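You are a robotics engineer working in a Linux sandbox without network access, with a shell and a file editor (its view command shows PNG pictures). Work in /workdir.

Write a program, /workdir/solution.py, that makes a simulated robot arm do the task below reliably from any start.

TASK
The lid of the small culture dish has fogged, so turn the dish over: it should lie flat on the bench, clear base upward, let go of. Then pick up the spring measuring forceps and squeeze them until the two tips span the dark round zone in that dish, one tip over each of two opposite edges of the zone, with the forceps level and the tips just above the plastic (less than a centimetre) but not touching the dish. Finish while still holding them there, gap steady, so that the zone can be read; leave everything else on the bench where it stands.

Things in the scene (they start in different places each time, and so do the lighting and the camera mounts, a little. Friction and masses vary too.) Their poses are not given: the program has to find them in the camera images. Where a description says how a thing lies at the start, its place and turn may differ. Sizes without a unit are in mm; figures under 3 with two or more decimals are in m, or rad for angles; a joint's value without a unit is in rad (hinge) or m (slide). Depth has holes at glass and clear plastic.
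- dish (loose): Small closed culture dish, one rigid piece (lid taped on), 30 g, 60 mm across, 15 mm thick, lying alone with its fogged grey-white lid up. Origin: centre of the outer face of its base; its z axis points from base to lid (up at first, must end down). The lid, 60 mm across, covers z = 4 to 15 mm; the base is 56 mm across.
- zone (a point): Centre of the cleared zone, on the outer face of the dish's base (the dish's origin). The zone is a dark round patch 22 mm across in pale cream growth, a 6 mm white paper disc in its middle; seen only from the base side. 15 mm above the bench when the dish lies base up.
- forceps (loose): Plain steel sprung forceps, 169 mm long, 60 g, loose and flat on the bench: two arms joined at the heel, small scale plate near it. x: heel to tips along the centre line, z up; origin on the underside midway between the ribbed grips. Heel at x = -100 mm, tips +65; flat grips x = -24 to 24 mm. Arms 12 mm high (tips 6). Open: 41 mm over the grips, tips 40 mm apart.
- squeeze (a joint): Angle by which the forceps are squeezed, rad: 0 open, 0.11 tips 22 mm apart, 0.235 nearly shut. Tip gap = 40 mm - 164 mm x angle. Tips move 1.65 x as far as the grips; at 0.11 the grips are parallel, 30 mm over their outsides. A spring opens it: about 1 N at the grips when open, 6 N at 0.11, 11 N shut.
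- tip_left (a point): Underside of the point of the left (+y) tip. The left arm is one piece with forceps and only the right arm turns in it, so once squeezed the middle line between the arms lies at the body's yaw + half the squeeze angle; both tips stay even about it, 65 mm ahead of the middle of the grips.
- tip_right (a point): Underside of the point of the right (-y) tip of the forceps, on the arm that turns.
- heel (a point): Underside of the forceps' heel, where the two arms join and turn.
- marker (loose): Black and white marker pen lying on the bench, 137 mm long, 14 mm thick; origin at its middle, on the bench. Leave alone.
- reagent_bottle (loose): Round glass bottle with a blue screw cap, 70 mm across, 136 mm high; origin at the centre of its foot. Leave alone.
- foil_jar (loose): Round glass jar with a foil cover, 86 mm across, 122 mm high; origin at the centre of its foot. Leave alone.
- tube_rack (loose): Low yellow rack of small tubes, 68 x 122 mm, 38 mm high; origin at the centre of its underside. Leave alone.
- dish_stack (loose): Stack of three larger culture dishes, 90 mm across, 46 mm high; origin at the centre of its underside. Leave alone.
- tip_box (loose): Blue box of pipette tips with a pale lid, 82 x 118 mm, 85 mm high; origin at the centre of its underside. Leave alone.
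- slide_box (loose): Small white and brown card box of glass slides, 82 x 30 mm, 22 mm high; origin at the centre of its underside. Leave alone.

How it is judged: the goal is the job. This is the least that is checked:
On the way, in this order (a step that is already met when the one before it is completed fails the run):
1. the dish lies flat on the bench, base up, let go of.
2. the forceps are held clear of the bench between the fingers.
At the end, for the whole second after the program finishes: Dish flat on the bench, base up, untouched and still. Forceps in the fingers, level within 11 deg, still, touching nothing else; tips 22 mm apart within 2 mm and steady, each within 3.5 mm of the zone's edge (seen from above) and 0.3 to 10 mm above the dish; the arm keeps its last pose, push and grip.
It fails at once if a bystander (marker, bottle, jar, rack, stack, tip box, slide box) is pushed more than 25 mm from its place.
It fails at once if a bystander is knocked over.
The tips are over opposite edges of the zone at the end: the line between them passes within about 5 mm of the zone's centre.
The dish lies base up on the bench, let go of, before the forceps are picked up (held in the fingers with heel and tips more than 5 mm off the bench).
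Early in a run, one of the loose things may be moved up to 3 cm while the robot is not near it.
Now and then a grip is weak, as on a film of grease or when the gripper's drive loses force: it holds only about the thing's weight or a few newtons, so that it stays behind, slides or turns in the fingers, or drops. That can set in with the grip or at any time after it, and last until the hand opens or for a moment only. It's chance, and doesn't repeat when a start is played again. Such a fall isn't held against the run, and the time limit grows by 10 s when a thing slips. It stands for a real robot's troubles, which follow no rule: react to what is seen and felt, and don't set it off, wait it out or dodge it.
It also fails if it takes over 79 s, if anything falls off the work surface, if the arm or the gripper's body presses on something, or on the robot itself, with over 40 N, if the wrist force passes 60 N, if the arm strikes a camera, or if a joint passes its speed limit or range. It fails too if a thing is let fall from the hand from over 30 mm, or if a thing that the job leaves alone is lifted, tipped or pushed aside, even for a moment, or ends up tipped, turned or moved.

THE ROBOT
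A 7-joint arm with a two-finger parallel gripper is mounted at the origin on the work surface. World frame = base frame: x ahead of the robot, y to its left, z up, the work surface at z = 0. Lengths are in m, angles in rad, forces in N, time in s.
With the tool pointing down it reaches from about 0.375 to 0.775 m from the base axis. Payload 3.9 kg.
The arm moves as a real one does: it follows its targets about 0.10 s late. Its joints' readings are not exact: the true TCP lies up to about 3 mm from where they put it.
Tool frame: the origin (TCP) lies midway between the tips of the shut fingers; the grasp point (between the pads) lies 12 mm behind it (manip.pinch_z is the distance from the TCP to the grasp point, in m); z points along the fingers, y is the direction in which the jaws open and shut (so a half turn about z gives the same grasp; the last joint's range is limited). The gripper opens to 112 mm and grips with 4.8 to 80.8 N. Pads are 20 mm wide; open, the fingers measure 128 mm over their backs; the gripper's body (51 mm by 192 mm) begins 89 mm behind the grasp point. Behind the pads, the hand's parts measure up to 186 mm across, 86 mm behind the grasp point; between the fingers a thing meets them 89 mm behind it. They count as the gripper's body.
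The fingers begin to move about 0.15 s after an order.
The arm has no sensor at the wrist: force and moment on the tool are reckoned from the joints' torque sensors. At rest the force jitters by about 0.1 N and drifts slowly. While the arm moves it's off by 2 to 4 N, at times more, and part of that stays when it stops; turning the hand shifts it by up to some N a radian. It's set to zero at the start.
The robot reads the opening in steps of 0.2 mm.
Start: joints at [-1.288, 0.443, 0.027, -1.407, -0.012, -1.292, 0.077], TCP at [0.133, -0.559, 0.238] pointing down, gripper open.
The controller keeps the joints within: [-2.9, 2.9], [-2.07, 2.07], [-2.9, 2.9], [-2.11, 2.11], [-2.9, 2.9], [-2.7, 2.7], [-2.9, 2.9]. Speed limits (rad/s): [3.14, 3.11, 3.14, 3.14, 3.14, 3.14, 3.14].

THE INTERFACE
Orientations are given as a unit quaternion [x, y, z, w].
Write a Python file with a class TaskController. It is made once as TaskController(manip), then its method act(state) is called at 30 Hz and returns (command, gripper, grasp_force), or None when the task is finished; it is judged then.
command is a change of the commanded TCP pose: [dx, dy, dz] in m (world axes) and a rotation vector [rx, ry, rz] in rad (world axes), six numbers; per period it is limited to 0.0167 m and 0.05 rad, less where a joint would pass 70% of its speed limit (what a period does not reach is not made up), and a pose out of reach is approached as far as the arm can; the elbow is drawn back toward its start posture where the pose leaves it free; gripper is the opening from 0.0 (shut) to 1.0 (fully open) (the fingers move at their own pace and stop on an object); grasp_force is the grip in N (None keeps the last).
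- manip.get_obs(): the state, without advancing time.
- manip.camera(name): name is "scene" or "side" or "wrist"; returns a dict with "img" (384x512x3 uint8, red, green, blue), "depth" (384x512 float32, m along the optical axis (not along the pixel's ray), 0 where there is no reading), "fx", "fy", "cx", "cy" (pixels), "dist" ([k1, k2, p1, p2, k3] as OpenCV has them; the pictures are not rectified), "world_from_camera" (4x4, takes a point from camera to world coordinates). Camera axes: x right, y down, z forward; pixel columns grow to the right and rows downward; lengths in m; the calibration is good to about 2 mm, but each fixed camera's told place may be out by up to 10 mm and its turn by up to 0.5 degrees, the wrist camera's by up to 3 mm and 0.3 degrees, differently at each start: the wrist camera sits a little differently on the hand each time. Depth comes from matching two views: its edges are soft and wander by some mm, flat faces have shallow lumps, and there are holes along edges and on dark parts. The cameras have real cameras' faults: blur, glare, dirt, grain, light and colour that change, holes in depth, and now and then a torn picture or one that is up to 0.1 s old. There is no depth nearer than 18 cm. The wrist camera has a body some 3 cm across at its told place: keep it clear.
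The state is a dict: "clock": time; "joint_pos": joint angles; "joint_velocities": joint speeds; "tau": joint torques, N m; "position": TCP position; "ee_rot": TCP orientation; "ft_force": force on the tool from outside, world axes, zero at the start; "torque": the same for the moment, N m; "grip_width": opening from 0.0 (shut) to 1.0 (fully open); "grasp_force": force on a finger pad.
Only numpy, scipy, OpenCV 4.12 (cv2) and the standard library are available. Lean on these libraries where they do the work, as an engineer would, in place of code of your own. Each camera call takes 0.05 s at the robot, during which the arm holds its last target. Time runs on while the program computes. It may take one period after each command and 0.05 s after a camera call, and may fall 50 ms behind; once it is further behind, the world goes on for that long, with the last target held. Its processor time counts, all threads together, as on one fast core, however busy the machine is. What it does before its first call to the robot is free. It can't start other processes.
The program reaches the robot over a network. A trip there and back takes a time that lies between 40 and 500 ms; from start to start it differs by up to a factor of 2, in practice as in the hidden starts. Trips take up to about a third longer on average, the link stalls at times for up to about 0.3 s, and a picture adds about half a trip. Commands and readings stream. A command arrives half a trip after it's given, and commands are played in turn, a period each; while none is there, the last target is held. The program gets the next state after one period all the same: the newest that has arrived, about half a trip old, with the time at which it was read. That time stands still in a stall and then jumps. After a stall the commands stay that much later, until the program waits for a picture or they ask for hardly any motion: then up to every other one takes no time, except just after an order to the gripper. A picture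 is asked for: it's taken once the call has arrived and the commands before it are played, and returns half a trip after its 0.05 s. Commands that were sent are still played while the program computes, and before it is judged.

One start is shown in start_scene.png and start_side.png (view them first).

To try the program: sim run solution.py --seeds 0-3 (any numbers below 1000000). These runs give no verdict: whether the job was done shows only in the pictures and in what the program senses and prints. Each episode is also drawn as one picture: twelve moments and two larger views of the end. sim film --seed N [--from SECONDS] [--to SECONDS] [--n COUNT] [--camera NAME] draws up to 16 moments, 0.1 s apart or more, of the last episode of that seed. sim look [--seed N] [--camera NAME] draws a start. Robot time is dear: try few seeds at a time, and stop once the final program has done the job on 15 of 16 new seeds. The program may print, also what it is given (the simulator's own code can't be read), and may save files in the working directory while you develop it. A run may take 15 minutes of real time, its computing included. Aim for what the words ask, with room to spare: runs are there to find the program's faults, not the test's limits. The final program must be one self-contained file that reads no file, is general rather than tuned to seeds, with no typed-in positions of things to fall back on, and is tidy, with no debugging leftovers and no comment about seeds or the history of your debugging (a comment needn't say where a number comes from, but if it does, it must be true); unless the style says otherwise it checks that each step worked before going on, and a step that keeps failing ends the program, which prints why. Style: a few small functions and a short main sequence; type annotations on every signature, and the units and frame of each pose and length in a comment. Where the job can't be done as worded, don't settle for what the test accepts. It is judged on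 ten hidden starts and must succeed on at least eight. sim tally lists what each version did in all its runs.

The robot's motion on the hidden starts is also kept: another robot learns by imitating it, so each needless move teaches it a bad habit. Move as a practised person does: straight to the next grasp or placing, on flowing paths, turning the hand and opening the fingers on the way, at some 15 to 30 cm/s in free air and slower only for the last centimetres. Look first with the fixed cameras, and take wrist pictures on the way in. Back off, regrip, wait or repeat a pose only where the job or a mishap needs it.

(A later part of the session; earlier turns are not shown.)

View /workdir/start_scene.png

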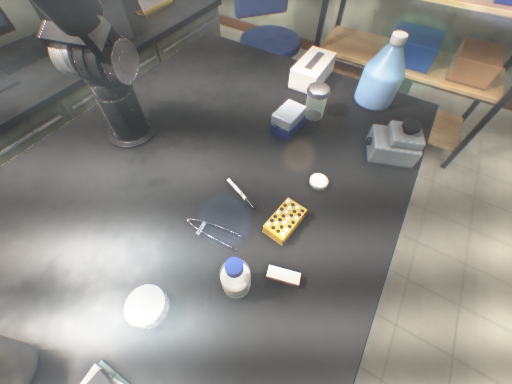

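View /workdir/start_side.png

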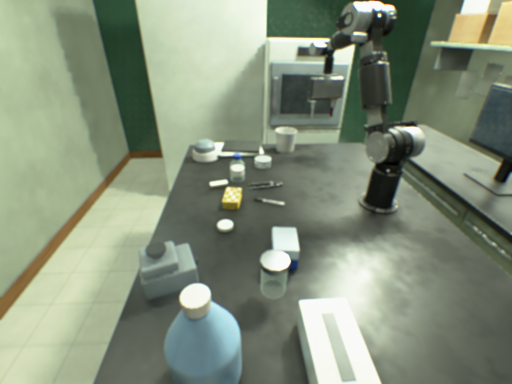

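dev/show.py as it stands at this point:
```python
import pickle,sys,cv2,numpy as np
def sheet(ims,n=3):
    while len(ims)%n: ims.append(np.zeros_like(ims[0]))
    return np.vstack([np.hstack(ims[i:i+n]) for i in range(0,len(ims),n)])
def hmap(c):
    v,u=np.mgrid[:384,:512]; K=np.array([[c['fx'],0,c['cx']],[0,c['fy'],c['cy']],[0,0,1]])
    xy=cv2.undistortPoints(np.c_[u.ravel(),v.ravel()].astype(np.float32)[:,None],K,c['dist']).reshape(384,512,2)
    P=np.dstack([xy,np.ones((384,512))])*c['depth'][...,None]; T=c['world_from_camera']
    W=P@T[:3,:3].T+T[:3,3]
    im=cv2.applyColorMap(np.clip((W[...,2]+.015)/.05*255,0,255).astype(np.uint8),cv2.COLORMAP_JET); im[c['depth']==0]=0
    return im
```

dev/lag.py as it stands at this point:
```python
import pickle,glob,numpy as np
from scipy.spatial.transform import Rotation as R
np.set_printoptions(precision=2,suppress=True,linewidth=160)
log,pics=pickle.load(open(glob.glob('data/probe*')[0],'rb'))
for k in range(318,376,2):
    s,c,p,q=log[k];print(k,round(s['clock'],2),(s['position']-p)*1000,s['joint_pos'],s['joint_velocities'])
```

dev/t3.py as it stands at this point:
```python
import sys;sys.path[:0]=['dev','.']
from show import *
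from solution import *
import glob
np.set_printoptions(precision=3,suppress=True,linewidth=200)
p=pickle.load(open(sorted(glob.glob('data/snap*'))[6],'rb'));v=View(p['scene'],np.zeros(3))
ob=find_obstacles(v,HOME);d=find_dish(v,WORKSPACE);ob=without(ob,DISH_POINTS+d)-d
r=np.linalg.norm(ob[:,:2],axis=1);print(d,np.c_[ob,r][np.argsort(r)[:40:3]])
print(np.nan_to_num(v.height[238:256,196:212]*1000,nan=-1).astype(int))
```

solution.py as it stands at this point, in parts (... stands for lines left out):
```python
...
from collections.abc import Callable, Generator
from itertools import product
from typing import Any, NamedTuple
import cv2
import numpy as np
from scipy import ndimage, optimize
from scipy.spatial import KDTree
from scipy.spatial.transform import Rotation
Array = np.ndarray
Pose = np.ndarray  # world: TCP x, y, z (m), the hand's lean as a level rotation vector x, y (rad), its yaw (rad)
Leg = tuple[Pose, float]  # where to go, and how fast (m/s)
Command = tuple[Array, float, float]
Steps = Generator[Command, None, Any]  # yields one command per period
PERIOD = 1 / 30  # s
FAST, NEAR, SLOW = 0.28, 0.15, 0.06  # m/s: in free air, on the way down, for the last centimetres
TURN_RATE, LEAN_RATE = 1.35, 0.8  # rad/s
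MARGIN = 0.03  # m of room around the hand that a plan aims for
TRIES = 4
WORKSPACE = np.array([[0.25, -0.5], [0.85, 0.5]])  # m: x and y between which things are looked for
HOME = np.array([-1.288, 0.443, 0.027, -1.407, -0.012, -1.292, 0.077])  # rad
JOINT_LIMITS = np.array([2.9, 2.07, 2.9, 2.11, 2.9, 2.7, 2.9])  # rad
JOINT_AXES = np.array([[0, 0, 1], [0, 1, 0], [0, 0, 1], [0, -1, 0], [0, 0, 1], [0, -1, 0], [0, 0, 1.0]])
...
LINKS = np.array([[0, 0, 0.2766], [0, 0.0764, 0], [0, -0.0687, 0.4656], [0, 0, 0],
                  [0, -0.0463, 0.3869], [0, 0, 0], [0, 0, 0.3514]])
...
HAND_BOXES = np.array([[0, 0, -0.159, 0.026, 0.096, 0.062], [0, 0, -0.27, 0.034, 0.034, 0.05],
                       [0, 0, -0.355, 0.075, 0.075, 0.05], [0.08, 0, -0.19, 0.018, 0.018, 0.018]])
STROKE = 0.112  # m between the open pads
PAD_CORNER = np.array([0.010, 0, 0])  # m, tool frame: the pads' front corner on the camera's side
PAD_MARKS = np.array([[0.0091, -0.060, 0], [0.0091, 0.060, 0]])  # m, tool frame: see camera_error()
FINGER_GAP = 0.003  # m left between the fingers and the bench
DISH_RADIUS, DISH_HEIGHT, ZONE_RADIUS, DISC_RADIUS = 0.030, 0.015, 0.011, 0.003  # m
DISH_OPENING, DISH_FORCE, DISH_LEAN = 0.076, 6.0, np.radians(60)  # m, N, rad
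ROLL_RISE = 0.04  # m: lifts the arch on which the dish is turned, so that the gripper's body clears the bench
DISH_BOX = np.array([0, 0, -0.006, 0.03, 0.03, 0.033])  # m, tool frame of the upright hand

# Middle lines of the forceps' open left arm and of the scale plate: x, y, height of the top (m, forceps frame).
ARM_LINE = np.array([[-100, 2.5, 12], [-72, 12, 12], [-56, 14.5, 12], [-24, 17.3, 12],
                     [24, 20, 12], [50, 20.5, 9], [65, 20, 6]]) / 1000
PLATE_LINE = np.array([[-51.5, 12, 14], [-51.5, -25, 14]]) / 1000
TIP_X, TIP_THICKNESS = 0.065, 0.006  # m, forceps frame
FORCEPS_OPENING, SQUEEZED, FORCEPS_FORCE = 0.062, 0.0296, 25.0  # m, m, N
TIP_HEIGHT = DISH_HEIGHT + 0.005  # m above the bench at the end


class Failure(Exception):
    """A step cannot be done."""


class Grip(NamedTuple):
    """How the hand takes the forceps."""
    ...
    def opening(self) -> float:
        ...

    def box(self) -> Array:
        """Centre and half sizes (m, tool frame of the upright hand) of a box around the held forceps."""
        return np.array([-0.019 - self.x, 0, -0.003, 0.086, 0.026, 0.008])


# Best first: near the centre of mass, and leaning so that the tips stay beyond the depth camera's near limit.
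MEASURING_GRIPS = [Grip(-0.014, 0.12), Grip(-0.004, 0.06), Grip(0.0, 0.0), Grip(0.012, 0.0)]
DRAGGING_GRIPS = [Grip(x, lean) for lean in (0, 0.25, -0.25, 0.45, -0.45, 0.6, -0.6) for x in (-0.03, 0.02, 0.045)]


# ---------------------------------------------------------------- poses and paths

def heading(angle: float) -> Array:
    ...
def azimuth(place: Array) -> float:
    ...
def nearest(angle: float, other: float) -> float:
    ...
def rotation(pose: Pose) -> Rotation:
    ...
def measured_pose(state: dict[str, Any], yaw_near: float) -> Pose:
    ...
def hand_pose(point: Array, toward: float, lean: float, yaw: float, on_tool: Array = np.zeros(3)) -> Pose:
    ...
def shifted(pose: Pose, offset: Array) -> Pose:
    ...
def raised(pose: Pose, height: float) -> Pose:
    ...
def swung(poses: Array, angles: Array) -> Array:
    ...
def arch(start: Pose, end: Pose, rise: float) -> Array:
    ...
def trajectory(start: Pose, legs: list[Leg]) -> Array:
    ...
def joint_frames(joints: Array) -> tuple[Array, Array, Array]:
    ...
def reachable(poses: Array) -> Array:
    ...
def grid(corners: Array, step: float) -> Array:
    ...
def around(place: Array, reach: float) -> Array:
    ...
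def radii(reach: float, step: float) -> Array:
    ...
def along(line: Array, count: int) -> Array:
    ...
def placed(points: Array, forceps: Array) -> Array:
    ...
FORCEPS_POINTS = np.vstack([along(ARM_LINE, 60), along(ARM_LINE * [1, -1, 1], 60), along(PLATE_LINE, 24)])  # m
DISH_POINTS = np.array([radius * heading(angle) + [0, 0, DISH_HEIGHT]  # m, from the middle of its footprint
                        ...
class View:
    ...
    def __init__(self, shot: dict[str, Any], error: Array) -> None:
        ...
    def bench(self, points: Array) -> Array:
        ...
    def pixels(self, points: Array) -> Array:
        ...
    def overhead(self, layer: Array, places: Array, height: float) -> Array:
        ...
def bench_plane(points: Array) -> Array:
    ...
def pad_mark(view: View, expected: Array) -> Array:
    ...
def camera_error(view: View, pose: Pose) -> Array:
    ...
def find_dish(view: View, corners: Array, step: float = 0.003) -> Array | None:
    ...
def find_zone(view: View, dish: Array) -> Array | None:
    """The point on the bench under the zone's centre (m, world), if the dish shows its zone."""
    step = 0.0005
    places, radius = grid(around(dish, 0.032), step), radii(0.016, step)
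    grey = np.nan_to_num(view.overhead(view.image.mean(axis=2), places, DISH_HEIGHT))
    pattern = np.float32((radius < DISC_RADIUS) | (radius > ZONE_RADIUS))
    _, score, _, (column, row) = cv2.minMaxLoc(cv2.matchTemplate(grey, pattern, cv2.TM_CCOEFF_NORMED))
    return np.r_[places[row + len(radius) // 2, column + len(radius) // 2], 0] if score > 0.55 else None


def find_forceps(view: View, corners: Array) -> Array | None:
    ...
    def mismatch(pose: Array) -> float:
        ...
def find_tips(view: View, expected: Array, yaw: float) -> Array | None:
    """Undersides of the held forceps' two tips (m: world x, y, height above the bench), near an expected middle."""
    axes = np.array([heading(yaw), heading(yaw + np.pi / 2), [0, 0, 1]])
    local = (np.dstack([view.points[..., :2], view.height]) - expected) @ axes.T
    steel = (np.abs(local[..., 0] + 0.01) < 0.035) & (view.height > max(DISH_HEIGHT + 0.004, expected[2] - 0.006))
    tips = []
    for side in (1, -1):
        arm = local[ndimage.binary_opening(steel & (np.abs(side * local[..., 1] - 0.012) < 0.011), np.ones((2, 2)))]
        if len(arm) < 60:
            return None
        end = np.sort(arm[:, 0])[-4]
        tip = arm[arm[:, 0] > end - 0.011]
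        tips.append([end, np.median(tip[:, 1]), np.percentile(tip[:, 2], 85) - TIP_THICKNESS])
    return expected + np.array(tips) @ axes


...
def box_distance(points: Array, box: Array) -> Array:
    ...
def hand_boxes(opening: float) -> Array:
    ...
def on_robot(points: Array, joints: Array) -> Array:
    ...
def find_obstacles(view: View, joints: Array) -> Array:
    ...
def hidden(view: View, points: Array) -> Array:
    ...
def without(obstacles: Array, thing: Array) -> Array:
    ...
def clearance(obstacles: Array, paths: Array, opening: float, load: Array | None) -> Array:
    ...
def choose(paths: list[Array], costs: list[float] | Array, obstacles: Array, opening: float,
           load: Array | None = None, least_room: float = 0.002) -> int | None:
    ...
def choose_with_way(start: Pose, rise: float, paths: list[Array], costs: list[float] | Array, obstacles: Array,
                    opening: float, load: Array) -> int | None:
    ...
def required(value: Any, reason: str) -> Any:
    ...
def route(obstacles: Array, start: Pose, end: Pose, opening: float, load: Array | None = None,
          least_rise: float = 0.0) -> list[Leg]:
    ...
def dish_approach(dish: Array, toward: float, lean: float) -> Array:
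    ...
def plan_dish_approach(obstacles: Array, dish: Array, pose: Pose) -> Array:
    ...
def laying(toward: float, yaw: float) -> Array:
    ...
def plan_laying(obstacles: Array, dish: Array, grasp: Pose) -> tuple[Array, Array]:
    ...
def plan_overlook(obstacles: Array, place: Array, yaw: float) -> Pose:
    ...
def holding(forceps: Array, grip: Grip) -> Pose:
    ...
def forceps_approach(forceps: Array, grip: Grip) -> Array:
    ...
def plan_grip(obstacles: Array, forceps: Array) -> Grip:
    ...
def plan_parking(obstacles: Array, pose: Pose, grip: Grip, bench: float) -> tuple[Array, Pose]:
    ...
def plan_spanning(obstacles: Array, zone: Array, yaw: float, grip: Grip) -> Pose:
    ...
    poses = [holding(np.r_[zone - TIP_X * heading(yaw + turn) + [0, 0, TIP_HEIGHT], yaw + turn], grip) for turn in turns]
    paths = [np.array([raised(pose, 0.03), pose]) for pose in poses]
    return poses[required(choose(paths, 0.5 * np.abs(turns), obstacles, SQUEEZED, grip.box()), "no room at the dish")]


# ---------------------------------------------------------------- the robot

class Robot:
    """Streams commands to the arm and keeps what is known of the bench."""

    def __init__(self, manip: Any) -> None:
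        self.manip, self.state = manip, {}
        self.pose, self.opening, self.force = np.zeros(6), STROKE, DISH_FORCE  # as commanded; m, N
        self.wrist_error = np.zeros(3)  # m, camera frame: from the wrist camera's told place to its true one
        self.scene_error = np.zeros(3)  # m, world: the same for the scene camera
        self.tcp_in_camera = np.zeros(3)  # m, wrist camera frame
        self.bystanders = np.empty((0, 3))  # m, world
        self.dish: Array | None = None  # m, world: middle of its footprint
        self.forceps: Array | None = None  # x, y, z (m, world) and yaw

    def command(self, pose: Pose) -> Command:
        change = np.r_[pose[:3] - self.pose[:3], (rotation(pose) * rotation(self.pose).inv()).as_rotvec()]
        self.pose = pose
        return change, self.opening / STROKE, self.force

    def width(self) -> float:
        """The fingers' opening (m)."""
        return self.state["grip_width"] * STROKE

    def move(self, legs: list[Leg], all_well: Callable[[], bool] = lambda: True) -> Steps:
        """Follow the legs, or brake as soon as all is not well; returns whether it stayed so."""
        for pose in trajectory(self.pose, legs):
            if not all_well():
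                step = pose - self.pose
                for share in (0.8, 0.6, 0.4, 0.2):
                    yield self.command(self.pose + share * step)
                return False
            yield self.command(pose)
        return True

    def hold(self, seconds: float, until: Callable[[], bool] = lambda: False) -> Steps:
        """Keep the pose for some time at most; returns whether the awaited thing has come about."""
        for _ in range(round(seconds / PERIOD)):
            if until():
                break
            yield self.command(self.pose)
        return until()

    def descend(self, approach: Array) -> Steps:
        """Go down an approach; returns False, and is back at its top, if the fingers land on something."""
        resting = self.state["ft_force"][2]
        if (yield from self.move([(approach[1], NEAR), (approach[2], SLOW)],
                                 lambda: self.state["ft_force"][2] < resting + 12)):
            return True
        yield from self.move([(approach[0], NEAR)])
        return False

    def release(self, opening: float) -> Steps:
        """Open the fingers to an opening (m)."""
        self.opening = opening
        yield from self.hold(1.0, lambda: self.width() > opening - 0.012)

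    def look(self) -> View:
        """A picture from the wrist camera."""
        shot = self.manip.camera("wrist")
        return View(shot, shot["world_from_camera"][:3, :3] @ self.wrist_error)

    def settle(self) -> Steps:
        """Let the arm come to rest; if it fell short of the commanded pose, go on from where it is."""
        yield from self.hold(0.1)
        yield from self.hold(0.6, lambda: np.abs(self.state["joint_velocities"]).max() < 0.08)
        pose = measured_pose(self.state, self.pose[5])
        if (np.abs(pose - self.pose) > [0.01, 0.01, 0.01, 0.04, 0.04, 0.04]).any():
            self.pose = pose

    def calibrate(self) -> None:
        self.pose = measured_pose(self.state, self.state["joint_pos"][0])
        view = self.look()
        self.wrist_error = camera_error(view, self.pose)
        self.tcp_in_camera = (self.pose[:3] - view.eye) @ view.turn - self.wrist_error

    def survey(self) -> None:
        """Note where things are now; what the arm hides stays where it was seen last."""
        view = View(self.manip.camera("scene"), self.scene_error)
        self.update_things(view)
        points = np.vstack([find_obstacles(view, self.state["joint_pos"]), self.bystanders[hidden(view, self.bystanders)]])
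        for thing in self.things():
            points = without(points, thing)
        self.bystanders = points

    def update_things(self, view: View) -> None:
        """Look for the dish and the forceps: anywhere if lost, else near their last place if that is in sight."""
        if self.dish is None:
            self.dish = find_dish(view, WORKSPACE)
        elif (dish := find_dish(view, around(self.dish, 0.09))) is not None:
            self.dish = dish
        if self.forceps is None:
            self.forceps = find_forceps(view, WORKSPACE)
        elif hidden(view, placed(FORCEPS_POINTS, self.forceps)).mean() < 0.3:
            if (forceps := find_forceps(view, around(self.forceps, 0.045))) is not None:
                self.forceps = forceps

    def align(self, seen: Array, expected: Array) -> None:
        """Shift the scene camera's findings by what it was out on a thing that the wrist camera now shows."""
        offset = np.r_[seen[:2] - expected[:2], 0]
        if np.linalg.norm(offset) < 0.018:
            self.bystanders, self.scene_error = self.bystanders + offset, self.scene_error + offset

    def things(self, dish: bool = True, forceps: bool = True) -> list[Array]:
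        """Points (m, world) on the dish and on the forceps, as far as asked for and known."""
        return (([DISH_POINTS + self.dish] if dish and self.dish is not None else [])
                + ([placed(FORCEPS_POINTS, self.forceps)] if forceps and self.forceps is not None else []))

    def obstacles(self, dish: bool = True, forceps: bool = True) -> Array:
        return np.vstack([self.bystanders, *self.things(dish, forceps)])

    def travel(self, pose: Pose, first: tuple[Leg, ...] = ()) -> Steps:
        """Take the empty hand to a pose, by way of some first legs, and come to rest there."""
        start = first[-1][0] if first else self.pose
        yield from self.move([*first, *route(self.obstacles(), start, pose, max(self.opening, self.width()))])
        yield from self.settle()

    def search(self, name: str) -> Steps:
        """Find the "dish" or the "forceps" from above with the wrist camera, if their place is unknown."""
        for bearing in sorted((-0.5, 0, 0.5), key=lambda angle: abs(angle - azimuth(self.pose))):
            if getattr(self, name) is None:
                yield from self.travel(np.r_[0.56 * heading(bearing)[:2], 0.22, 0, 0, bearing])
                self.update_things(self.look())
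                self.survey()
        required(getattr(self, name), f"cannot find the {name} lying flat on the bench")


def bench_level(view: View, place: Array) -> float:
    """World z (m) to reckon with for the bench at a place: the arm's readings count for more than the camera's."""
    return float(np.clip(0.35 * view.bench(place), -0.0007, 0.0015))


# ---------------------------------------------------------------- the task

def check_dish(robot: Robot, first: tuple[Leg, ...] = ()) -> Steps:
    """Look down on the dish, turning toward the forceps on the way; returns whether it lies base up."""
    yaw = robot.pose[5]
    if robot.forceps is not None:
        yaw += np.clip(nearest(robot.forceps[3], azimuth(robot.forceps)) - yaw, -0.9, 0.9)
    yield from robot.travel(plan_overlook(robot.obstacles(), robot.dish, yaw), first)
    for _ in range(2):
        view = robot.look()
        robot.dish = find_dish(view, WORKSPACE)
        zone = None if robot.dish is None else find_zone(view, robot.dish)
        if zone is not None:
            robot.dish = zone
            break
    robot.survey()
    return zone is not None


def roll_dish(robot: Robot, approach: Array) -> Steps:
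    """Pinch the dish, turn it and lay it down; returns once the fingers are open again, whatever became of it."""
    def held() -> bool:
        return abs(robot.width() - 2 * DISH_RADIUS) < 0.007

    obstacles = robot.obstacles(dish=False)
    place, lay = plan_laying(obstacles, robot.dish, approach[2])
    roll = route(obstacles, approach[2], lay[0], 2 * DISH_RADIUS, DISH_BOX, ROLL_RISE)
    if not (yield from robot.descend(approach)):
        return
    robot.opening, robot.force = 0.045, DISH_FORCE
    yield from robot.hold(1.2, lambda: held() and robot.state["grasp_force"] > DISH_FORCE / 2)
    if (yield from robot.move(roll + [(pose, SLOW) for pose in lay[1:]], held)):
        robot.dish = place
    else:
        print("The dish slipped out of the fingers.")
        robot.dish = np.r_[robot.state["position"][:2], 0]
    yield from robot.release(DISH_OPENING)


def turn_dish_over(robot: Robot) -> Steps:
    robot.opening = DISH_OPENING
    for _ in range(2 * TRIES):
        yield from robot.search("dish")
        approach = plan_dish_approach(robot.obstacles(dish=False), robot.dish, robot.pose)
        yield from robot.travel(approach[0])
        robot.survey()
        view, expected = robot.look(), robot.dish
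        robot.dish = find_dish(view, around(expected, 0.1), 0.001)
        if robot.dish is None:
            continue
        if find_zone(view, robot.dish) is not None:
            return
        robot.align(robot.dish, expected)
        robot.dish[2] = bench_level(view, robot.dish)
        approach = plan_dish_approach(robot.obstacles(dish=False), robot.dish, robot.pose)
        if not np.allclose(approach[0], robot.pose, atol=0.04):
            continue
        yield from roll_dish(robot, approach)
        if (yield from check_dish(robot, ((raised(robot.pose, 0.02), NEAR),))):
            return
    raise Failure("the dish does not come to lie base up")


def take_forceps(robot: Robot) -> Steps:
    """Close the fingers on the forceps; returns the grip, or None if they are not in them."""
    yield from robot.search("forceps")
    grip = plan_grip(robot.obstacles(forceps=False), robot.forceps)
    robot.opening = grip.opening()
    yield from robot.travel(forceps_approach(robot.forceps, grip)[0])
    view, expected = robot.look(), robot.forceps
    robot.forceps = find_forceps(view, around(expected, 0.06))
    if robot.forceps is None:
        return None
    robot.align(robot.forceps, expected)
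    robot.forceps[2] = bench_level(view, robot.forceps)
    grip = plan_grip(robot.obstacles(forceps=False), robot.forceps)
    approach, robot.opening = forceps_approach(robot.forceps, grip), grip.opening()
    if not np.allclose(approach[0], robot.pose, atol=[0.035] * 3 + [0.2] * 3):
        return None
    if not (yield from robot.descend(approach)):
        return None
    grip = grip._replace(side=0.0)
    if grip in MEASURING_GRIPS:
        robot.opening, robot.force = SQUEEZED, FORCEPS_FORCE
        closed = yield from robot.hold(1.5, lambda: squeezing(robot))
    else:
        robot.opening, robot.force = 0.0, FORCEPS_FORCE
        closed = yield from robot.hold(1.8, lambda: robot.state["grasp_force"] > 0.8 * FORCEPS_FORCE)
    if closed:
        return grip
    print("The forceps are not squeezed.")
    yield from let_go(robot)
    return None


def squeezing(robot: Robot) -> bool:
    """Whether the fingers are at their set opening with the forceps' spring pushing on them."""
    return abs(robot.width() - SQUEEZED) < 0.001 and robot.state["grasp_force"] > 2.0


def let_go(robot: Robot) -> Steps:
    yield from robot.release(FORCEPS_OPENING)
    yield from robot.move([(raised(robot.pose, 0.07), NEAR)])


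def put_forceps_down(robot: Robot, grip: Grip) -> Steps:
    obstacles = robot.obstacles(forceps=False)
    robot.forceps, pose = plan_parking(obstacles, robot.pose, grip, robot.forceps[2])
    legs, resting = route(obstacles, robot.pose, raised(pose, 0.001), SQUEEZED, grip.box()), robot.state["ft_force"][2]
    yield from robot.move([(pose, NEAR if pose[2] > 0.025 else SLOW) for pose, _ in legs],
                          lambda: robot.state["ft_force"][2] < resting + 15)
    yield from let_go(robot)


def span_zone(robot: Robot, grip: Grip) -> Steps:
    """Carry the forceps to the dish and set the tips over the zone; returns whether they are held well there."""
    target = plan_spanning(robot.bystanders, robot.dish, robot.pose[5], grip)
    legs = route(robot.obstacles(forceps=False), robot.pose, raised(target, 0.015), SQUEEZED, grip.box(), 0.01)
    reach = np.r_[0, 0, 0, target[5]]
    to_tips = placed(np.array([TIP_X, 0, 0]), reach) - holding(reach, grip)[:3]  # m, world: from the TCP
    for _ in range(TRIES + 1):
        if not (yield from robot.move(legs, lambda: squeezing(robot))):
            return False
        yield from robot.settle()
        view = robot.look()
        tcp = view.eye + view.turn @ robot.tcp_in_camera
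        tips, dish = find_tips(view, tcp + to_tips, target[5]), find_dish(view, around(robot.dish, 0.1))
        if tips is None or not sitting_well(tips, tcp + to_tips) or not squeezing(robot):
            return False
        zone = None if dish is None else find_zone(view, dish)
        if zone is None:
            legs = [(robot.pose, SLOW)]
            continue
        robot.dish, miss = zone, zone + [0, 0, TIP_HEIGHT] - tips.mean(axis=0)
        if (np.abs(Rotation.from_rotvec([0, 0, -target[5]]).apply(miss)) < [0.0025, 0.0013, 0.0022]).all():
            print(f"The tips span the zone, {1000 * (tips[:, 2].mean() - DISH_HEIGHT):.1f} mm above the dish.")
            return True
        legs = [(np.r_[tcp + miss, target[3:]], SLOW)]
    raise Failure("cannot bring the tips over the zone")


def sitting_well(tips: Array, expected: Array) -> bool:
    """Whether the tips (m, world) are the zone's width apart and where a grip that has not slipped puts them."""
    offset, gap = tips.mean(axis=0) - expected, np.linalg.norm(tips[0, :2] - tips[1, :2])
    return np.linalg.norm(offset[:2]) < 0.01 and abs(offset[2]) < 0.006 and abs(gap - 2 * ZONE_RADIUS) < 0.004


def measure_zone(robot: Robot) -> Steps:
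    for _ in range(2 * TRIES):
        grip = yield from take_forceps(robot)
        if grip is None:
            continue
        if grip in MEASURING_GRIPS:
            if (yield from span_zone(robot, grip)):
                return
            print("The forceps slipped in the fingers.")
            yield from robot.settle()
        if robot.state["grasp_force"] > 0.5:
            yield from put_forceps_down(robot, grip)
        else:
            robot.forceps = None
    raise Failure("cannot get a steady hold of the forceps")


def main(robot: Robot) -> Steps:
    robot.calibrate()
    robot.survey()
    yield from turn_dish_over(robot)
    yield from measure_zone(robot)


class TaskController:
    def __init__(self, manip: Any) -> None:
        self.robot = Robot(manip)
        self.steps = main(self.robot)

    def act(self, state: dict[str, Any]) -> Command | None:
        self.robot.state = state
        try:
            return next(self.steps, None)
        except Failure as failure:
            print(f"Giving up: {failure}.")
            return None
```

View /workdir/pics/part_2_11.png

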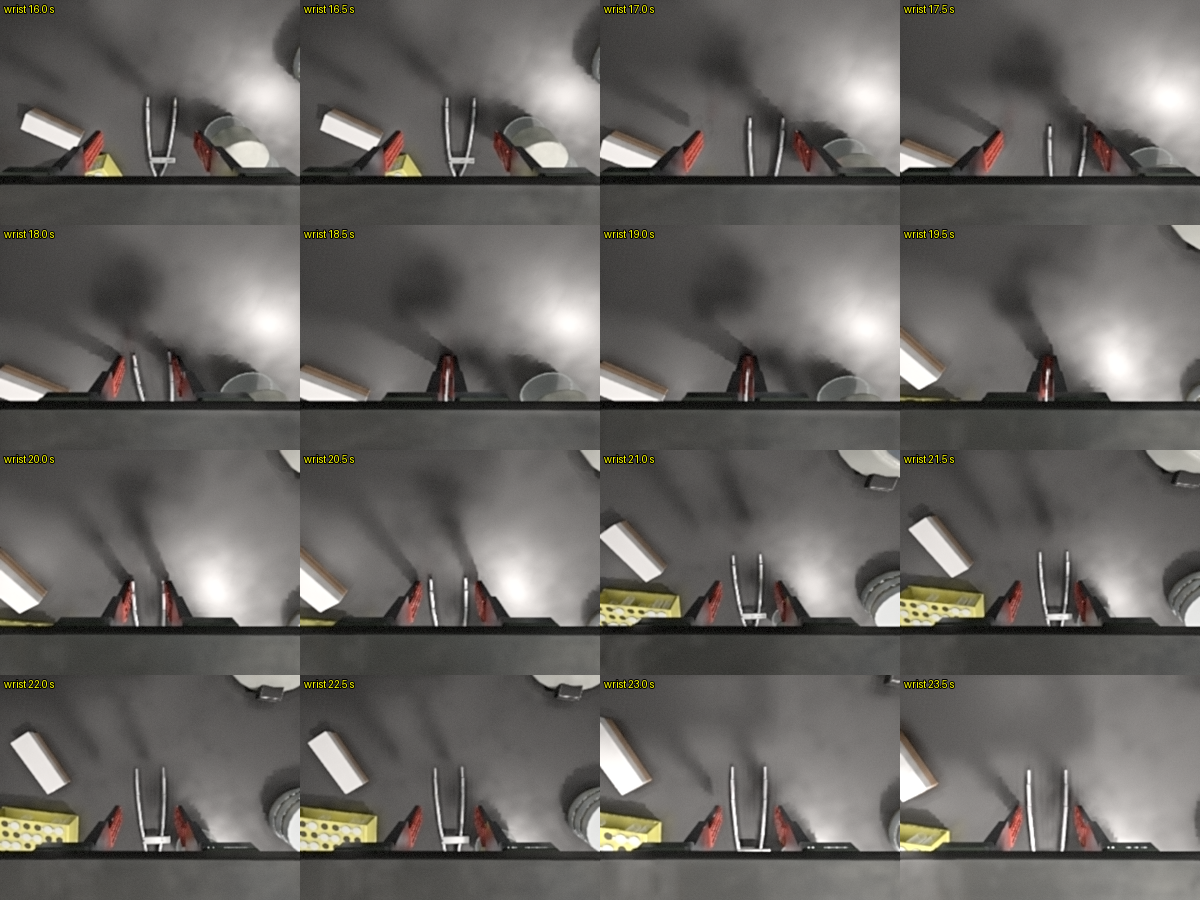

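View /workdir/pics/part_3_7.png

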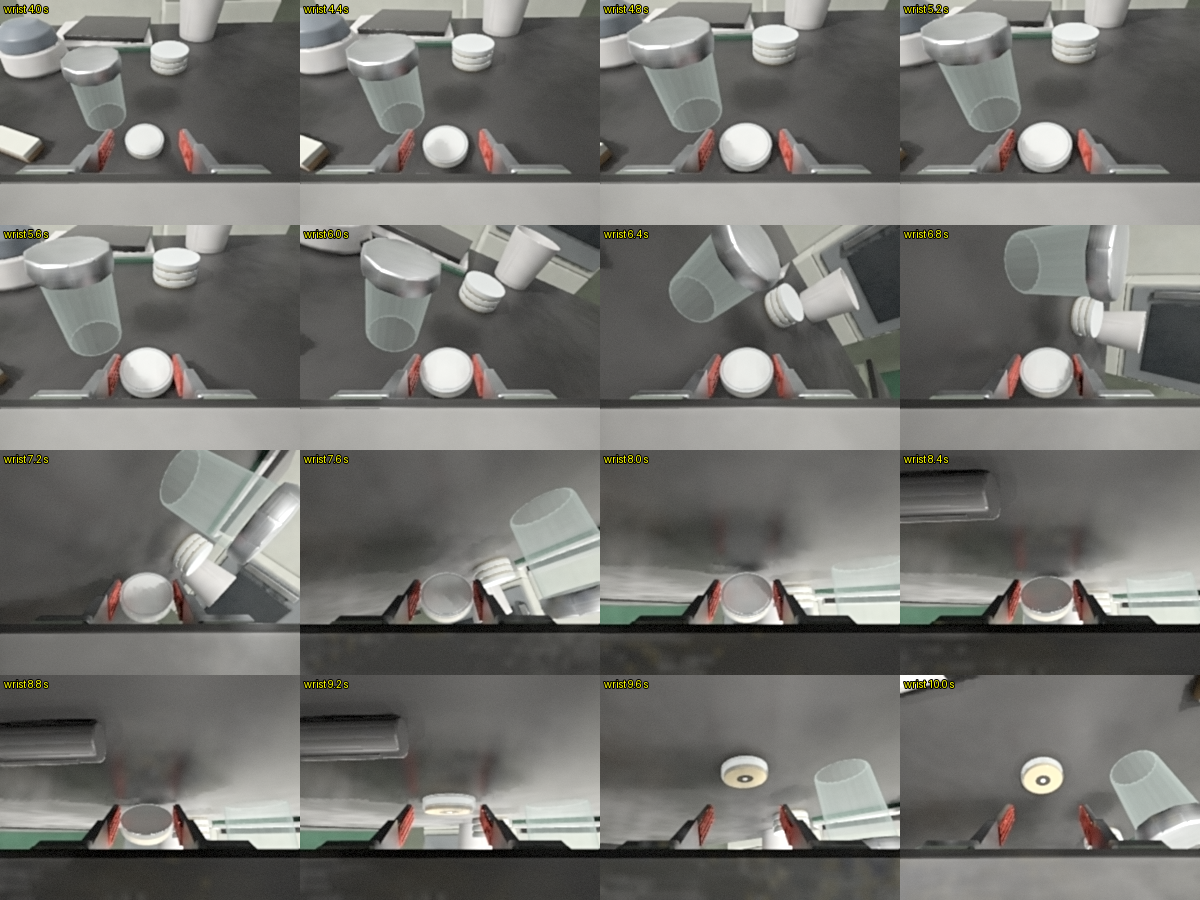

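```bash
cd /workdir; python3 - <<'E'
s=open('/workdir/solution.py').read()
def rep(a,b):
    global s
    assert s.count(a)==1,(s.count(a),a); s=s.replace(a,b)
rep('Grip(0.0, 0.0), Grip(0.012, 0.0)]','Grip(0.0, 0.0), Grip(0.012, 0.0), Grip(-0.018, 0.28)]')
rep('grid(around(dish, 0.032), step)','grid(around(dish, 0.024), step)')
rep('tips.append([end, ','tips.append([end - 0.001, ')
rep('''        end = np.sort(arm[:, 0])[-4]
''','''        end = np.sort(arm[:, 0])[-4]  # blur makes the arm look about 1 mm longer
''')
head=s[:s.index('class Robot:')]
s=head+'''class Robot:
    """Streams commands to the arm and keeps what is known of the bench."""

    def __init__(self, manip: Any) -> None:
        self.manip, self.state = manip, {}
        self.pose, self.opening, self.force = np.zeros(6), STROKE, DISH_FORCE  # as commanded; m, N
        self.wrist_error = np.zeros(3)  # m, camera frame: from the wrist camera's told place to its true one
        self.scene_error = np.zeros(3)  # m, world: the same for the scene camera
        self.tcp_in_camera = np.zeros(3)  # m, wrist camera frame
        self.bystanders = np.empty((0, 3))  # m, world: points on all that is to be left alone
        self.dish: Array | None = None  # m, world: middle of its footprint
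        self.forceps: Array | None = None  # x, y, z (m, world) and yaw
        self.sighted: dict[str, Array] = {}  # those of the two that the last scene picture showed

    def command(self, pose: Pose) -> Command:
        change = np.r_[pose[:3] - self.pose[:3], (rotation(pose) * rotation(self.pose).inv()).as_rotvec()]
        self.pose = pose
        return change, self.opening / STROKE, self.force

    def width(self) -> float:
        """The fingers' opening (m)."""
        return self.state["grip_width"] * STROKE

    def gripping(self) -> bool:
        return self.state["grasp_force"] > 0.5

    def unobstructed(self) -> Callable[[], bool]:
        """A test that the hand has not come down on anything since now."""
        resting = self.state["ft_force"][2]
        return lambda: self.state["ft_force"][2] < resting + 12

    def move(self, legs: list[Leg], all_well: Callable[[], bool] = lambda: True) -> Steps:
        """Follow the legs, or brake as soon as not all is well; returns whether it got to the end."""
        for pose in trajectory(self.pose, legs):
            if not all_well():
                step = pose - self.pose
                for share in (0.75, 0.5, 0.25):
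                    yield self.command(self.pose + share * step)
                return False
            yield self.command(pose)
        return True

    def hold(self, seconds: float, until: Callable[[], bool] = lambda: False) -> Steps:
        """Keep the pose for some time at most; returns whether the awaited thing has come about."""
        for _ in range(round(seconds / PERIOD)):
            if until():
                break
            yield self.command(self.pose)
        return until()

    def settle(self) -> Steps:
        """Let the arm come to rest; if it fell short of the commanded pose, go on from where it is."""
        yield from self.hold(0.1)
        yield from self.hold(0.6, lambda: np.abs(self.state["joint_velocities"]).max() < 0.08)
        pose = measured_pose(self.state, self.pose[5])
        if (np.abs(pose - self.pose) > [0.01, 0.01, 0.01, 0.04, 0.04, 0.04]).any():
            self.pose = pose

    def travel(self, pose: Pose) -> Steps:
        """Take the empty hand to a pose, straight up at first if it is down at the bench, and come to rest."""
        start = raised(self.pose, max(0.033 - self.pose[2], 0))
        yield from self.move([(start, NEAR), *route(self.obstacles(), start, pose, max(self.opening, self.width()))])
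        yield from self.settle()

    def descend(self, approach: Array) -> Steps:
        """Go down an approach; returns False, and is back at its top, if the fingers land on something."""
        if (yield from self.move([(approach[1], NEAR), (approach[2], SLOW)], self.unobstructed())):
            return True
        yield from self.move([(approach[0], NEAR)])
        return False

    def open(self, opening: float) -> Steps:
        """Open the fingers to an opening (m)."""
        self.opening = opening
        yield from self.hold(1.2, lambda: self.width() > opening - 0.01)

    def look(self) -> View:
        """A picture from the wrist camera."""
        shot = self.manip.camera("wrist")
        return View(shot, shot["world_from_camera"][:3, :3] @ self.wrist_error)

    def calibrate(self) -> None:
        """Find how the wrist camera sits on the hand, which must be open and at rest."""
        self.pose = measured_pose(self.state, self.state["joint_pos"][0])
        view = self.look()
        self.wrist_error = camera_error(view, self.pose)
        self.tcp_in_camera = (self.pose[:3] - view.eye) @ view.turn - self.wrist_error

    def survey(self) -> None:
        """Note from the scene camera where things are now; what is hidden stays where it was seen last."""
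        view = View(self.manip.camera("scene"), self.scene_error)
        self.sighted = self.spot(view)
        unseen = self.bystanders[hidden(view, self.bystanders)]
        camera = view.eye + np.array(list(product((-0.05, 0, 0.05), repeat=3)))
        self.bystanders = np.vstack([find_obstacles(view, self.state["joint_pos"]), unseen, camera])
        for thing in self.things():
            self.bystanders = without(self.bystanders, thing)

    def spot(self, view: View) -> dict[str, Array]:
        """Look for the dish and the forceps near their last places, or anywhere if lost; returns what is found."""
        dish, forceps = find_dish(view, WORKSPACE if self.dish is None else around(self.dish, 0.09)), None
        if self.forceps is None:
            forceps = find_forceps(view, WORKSPACE)
        elif hidden(view, placed(FORCEPS_POINTS, self.forceps)).mean() < 0.3:
            forceps = find_forceps(view, around(self.forceps, 0.045))
        found = {name: place for name, place in (("dish", dish), ("forceps", forceps)) if place is not None}
        self.dish, self.forceps = found.get("dish", self.dish), found.get("forceps", self.forceps)
        return found

    def align(self, name: str, seen: Array) -> None:
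        """Correct the scene camera by what it was out on a thing that the wrist camera has now `seen` (m, world)."""
        offset = np.r_[seen[:2] - self.sighted.pop(name, seen)[:2], 0]
        if np.linalg.norm(offset) < 0.02:
            self.bystanders, self.scene_error = self.bystanders + offset, self.scene_error + offset
            self.sighted = {other: place[:2] + offset[:2] for other, place in self.sighted.items()}

    def search(self, name: str, found: Callable[[], bool]) -> Steps:
        """Look over the bench from above until a lost thing is found."""
        for bearing in sorted((-0.5, 0, 0.5), key=lambda angle: abs(angle - azimuth(self.pose))):
            if not found():
                yield from self.travel(np.r_[0.56 * heading(bearing)[:2], 0.22, 0, 0, bearing])
                self.spot(self.look())
                self.survey()
        if not found():
            raise Failure(f"cannot find the {name} lying flat on the bench")

    def things(self, dish: bool = True, forceps: bool = True) -> list[Array]:
        """Points (m, world) on the dish and on the forceps, as far as asked for and known."""
        return (([DISH_POINTS + self.dish] if dish and self.dish is not None else [])
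                + ([placed(FORCEPS_POINTS, self.forceps)] if forceps and self.forceps is not None else []))

    def obstacles(self, dish: bool = True, forceps: bool = True) -> Array:
        return np.vstack([self.bystanders, *self.things(dish, forceps)])


# ---------------------------------------------------------------- the task

def bench_level(view: View, place: Array) -> float:
    """World z (m) to reckon with for the bench at a place: the arm's readings count for more than the camera's."""
    return float(np.clip(0.35 * view.bench(place), -0.0007, 0.0015))


def inspect_dish(robot: Robot) -> bool:
    """Bring the bench's map and the dish's place up to date; returns whether the dish shows its zone."""
    robot.survey()
    view = robot.look()
    robot.dish = find_dish(view, around(robot.dish, 0.12), 0.0015)
    if robot.dish is None:
        robot.survey()
        return False
    robot.align("dish", robot.dish)
    robot.dish[2] = bench_level(view, robot.dish)
    return find_zone(view, robot.dish) is not None


def roll_dish(robot: Robot, approach: Array) -> Steps:
    """Pinch the dish, turn it, lay it down and open the fingers; they open early if it slips out."""
    def held() -> bool:
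        return abs(robot.width() - 2 * DISH_RADIUS) < 0.007

    obstacles = robot.obstacles(dish=False)
    place, lay = plan_laying(obstacles, robot.dish, approach[2])
    roll = route(obstacles, approach[2], lay[0], 2 * DISH_RADIUS, DISH_BOX, ROLL_RISE)
    if not (yield from robot.descend(approach)):
        return
    robot.opening, robot.force = 0.045, DISH_FORCE
    yield from robot.hold(1.0, lambda: held() and robot.state["grasp_force"] > DISH_FORCE / 2)
    if (yield from robot.move(roll + [(pose, SLOW) for pose in lay[1:]], held)):
        robot.dish = place
    else:
        print("The dish slipped out of the fingers.")
        robot.dish = np.r_[robot.state["position"][:2], 0]
    yield from robot.open(DISH_OPENING)


def turn_dish_over(robot: Robot) -> Steps:
    """One go at the dish; returns whether it is seen to lie base up."""
    robot.opening = DISH_OPENING
    yield from robot.search("dish", lambda: robot.dish is not None)
    yield from robot.travel(plan_dish_approach(robot.obstacles(dish=False), robot.dish, robot.pose)[0])
    base_up = inspect_dish(robot)
    if base_up or robot.dish is None:
        return base_up
    approach = plan_dish_approach(robot.obstacles(dish=False), robot.dish, robot.pose)
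    if not np.allclose(approach[0], robot.pose, atol=0.04):
        return False
    yield from roll_dish(robot, approach)
    next_yaw = robot.pose[5] if robot.forceps is None else nearest(robot.forceps[3], azimuth(robot.forceps))
    yaw = robot.pose[5] + np.clip(next_yaw - robot.pose[5], -0.9, 0.9)
    yield from robot.travel(plan_overlook(robot.obstacles(), robot.dish, yaw))
    return inspect_dish(robot)


def reach_forceps(robot: Robot) -> Steps:
    """Bring the open fingers down around the forceps; returns the grip, or None if it takes another go."""
    yield from robot.search("forceps", lambda: robot.forceps is not None)
    grip = plan_grip(robot.obstacles(forceps=False), robot.forceps)
    robot.opening = grip.opening()
    yield from robot.travel(forceps_approach(robot.forceps, grip)[0])
    view = robot.look()
    robot.forceps = find_forceps(view, around(robot.forceps, 0.06))
    if robot.forceps is None:
        return None
    robot.align("forceps", robot.forceps)
    robot.forceps[2] = bench_level(view, robot.forceps)
    grip = plan_grip(robot.obstacles(forceps=False), robot.forceps)
    approach = forceps_approach(robot.forceps, grip)
    if not np.allclose(approach[0], robot.pose, atol=[0.035] * 3 + [0.2] * 3):
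        return None
    yield from robot.open(grip.opening())
    return grip._replace(side=0.0) if (yield from robot.descend(approach)) else None


def put_forceps_down(robot: Robot, grip: Grip) -> Steps:
    """Leave the forceps where there is room to grip them anew."""
    obstacles = robot.obstacles(forceps=False)
    robot.forceps, end = plan_parking(obstacles, robot.pose, grip, robot.forceps[2])
    legs = route(obstacles, robot.pose, raised(end, 0.001), SQUEEZED, grip.box())
    yield from robot.move([(pose, NEAR if pose[2] > 0.025 else SLOW) for pose, _ in legs], robot.unobstructed())
    yield from robot.open(FORCEPS_OPENING)


def squeezing(robot: Robot) -> bool:
    """Whether the fingers are at their set opening with the forceps' spring pushing on them."""
    return abs(robot.width() - SQUEEZED) < 0.001 and robot.state["grasp_force"] > 2.0


def held_tips(robot: Robot, view: View, grip: Grip) -> Array | None:
    """The middle between the tips (m, world), if they are the zone's width apart and have not slipped."""
    ahead = [TIP_X, 0, 0] - holding(np.zeros(4), grip)[:3]  # m, forceps frame: from the TCP
    expected = placed(ahead, np.r_[robot.tcp(view), robot.pose[5]])
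    tips = find_tips(view, expected, robot.pose[5])
    if tips is None or not squeezing(robot):
        return None
    slip, gap = tips.mean(axis=0) - expected, np.linalg.norm(tips[0, :2] - tips[1, :2])
    sound = np.linalg.norm(slip[:2]) < 0.01 and abs(slip[2]) < 0.006 and abs(gap - 2 * ZONE_RADIUS) < 0.004
    return tips.mean(axis=0) if sound else None


def span_zone(robot: Robot, grip: Grip) -> Steps:
    """Carry the squeezed forceps to the dish and set the tips over the zone; returns False if they slip."""
    hover = raised(plan_spanning(robot.bystanders, robot.dish, robot.pose[5], grip), 0.015)
    legs = route(robot.obstacles(forceps=False), robot.pose, hover, SQUEEZED, grip.box(), 0.01)
    for _ in range(TRIES):
        arrived = yield from robot.move(legs, lambda: squeezing(robot))
        yield from robot.settle()
        view = robot.look()
        tips = held_tips(robot, view, grip)
        if tips is None:
            return False
        dish = find_dish(view, around(robot.dish, 0.1)) if arrived else None
        zone = None if dish is None else find_zone(view, dish)
        if zone is None:
            legs = route(robot.obstacles(forceps=False), robot.pose, hover, SQUEEZED, grip.box())
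            continue
        robot.dish, miss = zone, zone + [0, 0, TIP_HEIGHT] - tips
        if (np.abs(Rotation.from_rotvec([0, 0, -hover[5]]).apply(miss)) < TIP_TOLERANCE).all():
            print(f"The tips span the zone, {1000 * (tips[2] - DISH_HEIGHT):.1f} mm above the dish.")
            return True
        legs = [(np.r_[robot.tcp(view) + miss, hover[3:]], SLOW)]
    raise Failure("cannot bring the tips over the zone")


def measure_zone(robot: Robot) -> Steps:
    """One go with the forceps; returns whether they are held over the zone."""
    grip = yield from reach_forceps(robot)
    if grip is None:
        return False
    if grip in DRAGGING_GRIPS:
        robot.opening, robot.force = 0.0, FORCEPS_FORCE
        yield from robot.hold(1.8, lambda: robot.state["grasp_force"] > 0.8 * FORCEPS_FORCE)
    else:
        robot.opening, robot.force = SQUEEZED, FORCEPS_FORCE
        if not (yield from robot.hold(1.5, lambda: squeezing(robot))):
            print("The forceps are not squeezed.")
            yield from robot.open(FORCEPS_OPENING)
            return False
        if (yield from span_zone(robot, grip)):
            return True
        print("The forceps slipped in the fingers.")
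    if robot.gripping():
        yield from put_forceps_down(robot, grip)
    else:
        robot.forceps = None
    return False


def persist(robot: Robot, step: Callable[[Robot], Steps], reason: str) -> Steps:
    """Repeat a step until it has worked; with the hand empty, a failed plan gets another look at the bench."""
    for _ in range(TRIES):
        try:
            if (yield from step(robot)):
                return
        except Failure as failure:
            if robot.gripping():
                raise
            reason = str(failure)
            robot.survey()
    raise Failure(reason)


def main(robot: Robot) -> Steps:
    robot.calibrate()
    robot.survey()
    yield from persist(robot, turn_dish_over, "the dish does not come to lie base up")
    yield from persist(robot, measure_zone, "cannot get a steady hold of the forceps")


'''+s[s.index('class TaskController:'):]
rep('TRIES = 4','TRIES = 6')
rep('''above the bench at the end
''','''above the bench at the end
TIP_TOLERANCE = np.array([0.0025, 0.0013, 0.0022])  # m, forceps frame
''')
rep('''    def calibrate(self)''','''    def tcp(self, view: View) -> Array:
        """Where the TCP was (m, world) when a wrist picture was taken."""
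        return view.eye + view.turn @ self.tcp_in_camera

    def calibrate(self)''')
open('/workdir/solution.py','w').write(s)
E
cat > dev/stress.py <<'E'
import sys;sys.path[:0]=['dev','.']
from show import *
from solution import *
import glob,collections
np.set_printoptions(precision=3,suppress=True,linewidth=200)
class M:
    def __init__(s,p): s.p=p
    def camera(s,n): return s.p[n]
st0=pickle.load(open(glob.glob('data/probe*')[0],'rb'))[0][0][0]
rng=np.random.default_rng(int(sys.argv[1]));C=collections.Counter();A=lambda r:np.array([p for p,_ in r])
mm=lambda o,x,*a:round(clearance(o,x[None],*a).min()*1000)
for f in sorted(glob.glob('data/snap*')):
    r=Robot(M(pickle.load(open(f,'rb'))));r.state=st0;r.calibrate();r.survey();tree=KDTree(r.bystanders[:,:2]);start=r.pose
    for k in range(12):
        while 1:
            d=rng.uniform(.46,.71)*heading(rng.uniform(-.46,.46));a=rng.uniform(-.55,.55);F=np.r_[rng.uniform(.46,.66)*heading(a),a+rng.uniform(-.9,.9)]
            fp=placed(FORCEPS_POINTS,F)
            if tree.query(d[:2])[0]>.052 and tree.query(fp[:,:2])[0].min()>.022 and np.linalg.norm(fp-d,axis=1).min()>.1: break
        r.dish,r.forceps=d,F;C['n']+=1;R={}
        try:
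            o=r.obstacles(dish=False);g=plan_dish_approach(o,d,start);rt=A(route(r.obstacles(),start,g[0],STROKE))
            R['in']=(mm(o,rt,STROKE,None),reachable(rt).all());R['pick']=(mm(o,g,DISH_OPENING,None),1);C['lean%d'%round(np.degrees(np.hypot(*g[2,3:5])))]+=1
            pl,lay=plan_laying(o,d,g[2]);roll=A(route(o,g[2],lay[0],.06,DISH_BOX,ROLL_RISE));r.dish=pl
            R['roll']=(mm(o,roll,.06,DISH_BOX),reachable(roll).all());R['lay']=(mm(o,lay,DISH_OPENING,None),1);C['highroll']+=roll[:,2].max()>.12
            ov=plan_overlook(r.obstacles(),pl,lay[-1,5]+np.clip(F[3]-lay[-1,5],-.9,.9));up=A(route(r.obstacles(),raised(lay[-1],.021),ov,DISH_OPENING));R['up']=(mm(o,up,DISH_OPENING,None),reachable(up).all())
            o2=r.obstacles(forceps=False);gr=plan_grip(o2,F);fg=forceps_approach(F,gr);tr=A(route(r.obstacles(),ov,fg[0],max(gr.opening(),DISH_OPENING)));R['toF']=(mm(o2,tr,gr.opening(),None),reachable(tr).all())
            R['grip']=(mm(o2,fg,gr.opening(),None),1);C['side']+=gr.side!=0;gr=gr._replace(side=0.)
            if gr in DRAGGING_GRIPS:
                C['drag']+=1;F,po=plan_parking(o2,fg[2],gr,0);ca=A(route(o2,fg[2],po,SQUEEZED,gr.box()));R['park']=(mm(o2,ca,SQUEEZED,gr.box()),reachable(ca).all());C['highpark']+=ca[:,2].max()>.1
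                gr=plan_grip(o2,F);fg=forceps_approach(F,gr);gr=gr._replace(side=0.);C['drag2']+=gr in DRAGGING_GRIPS
            sp=plan_spanning(r.bystanders,pl,fg[2,5],gr);ca=A(route(o2,fg[2],raised(sp,.015),SQUEEZED,gr.box(),.01));C['highcarry']+=ca[:,2].max()>.12
            R['carry']=(mm(r.bystanders,ca,SQUEEZED,gr.box()),reachable(ca).all())
        except Failure as e: C[str(e)]+=1
        for k,(m,ok) in R.items():
            C[k+'<8']+=m<8;C[k+'<3']+=m<3;C[k+' unreach']+=not ok
print({k:int(v) for k,v in sorted(C.items()) if v})
E
for i in 1 2 3 4; do OPENBLAS_NUM_THREADS=1 python3 dev/stress.py $i & done; wait
```

```text
{'carry<8': 1, 'drag': 3, 'highcarry': 5, 'highroll': 13, 'lay<8': 1, 'lean45': 15, 'lean52': 31, 'lean60': 98, 'n': 144, 'roll unreach': 2, 'roll<8': 3, 'side': 5, 'up unreach': 8}
{'carry<8': 2, 'drag': 4, 'highcarry': 2, 'highroll': 18, 'lay<8': 2, 'lean45': 8, 'lean52': 23, 'lean60': 113, 'n': 144, 'roll<8': 5, 'side': 1, 'up unreach': 6}
{'carry<3': 1, 'carry<8': 3, 'drag': 7, 'highcarry': 3, 'highroll': 16, 'in unreach': 4, 'lean45': 11, 'lean52': 22, 'lean60': 111, 'n': 144, 'no room to pick up the forceps': 1, 'roll unreach': 3, 'roll<8': 1, 'side': 2, 'up unreach': 8}
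{'carry<8': 2, 'drag': 8, 'grip<8': 1, 'highcarry': 1, 'highroll': 18, 'lay<8': 2, 'lean45': 13, 'lean52': 27, 'lean60': 104, 'n': 144, 'roll unreach': 1, 'roll<8': 2, 'side': 4, 'up unreach': 14}
```

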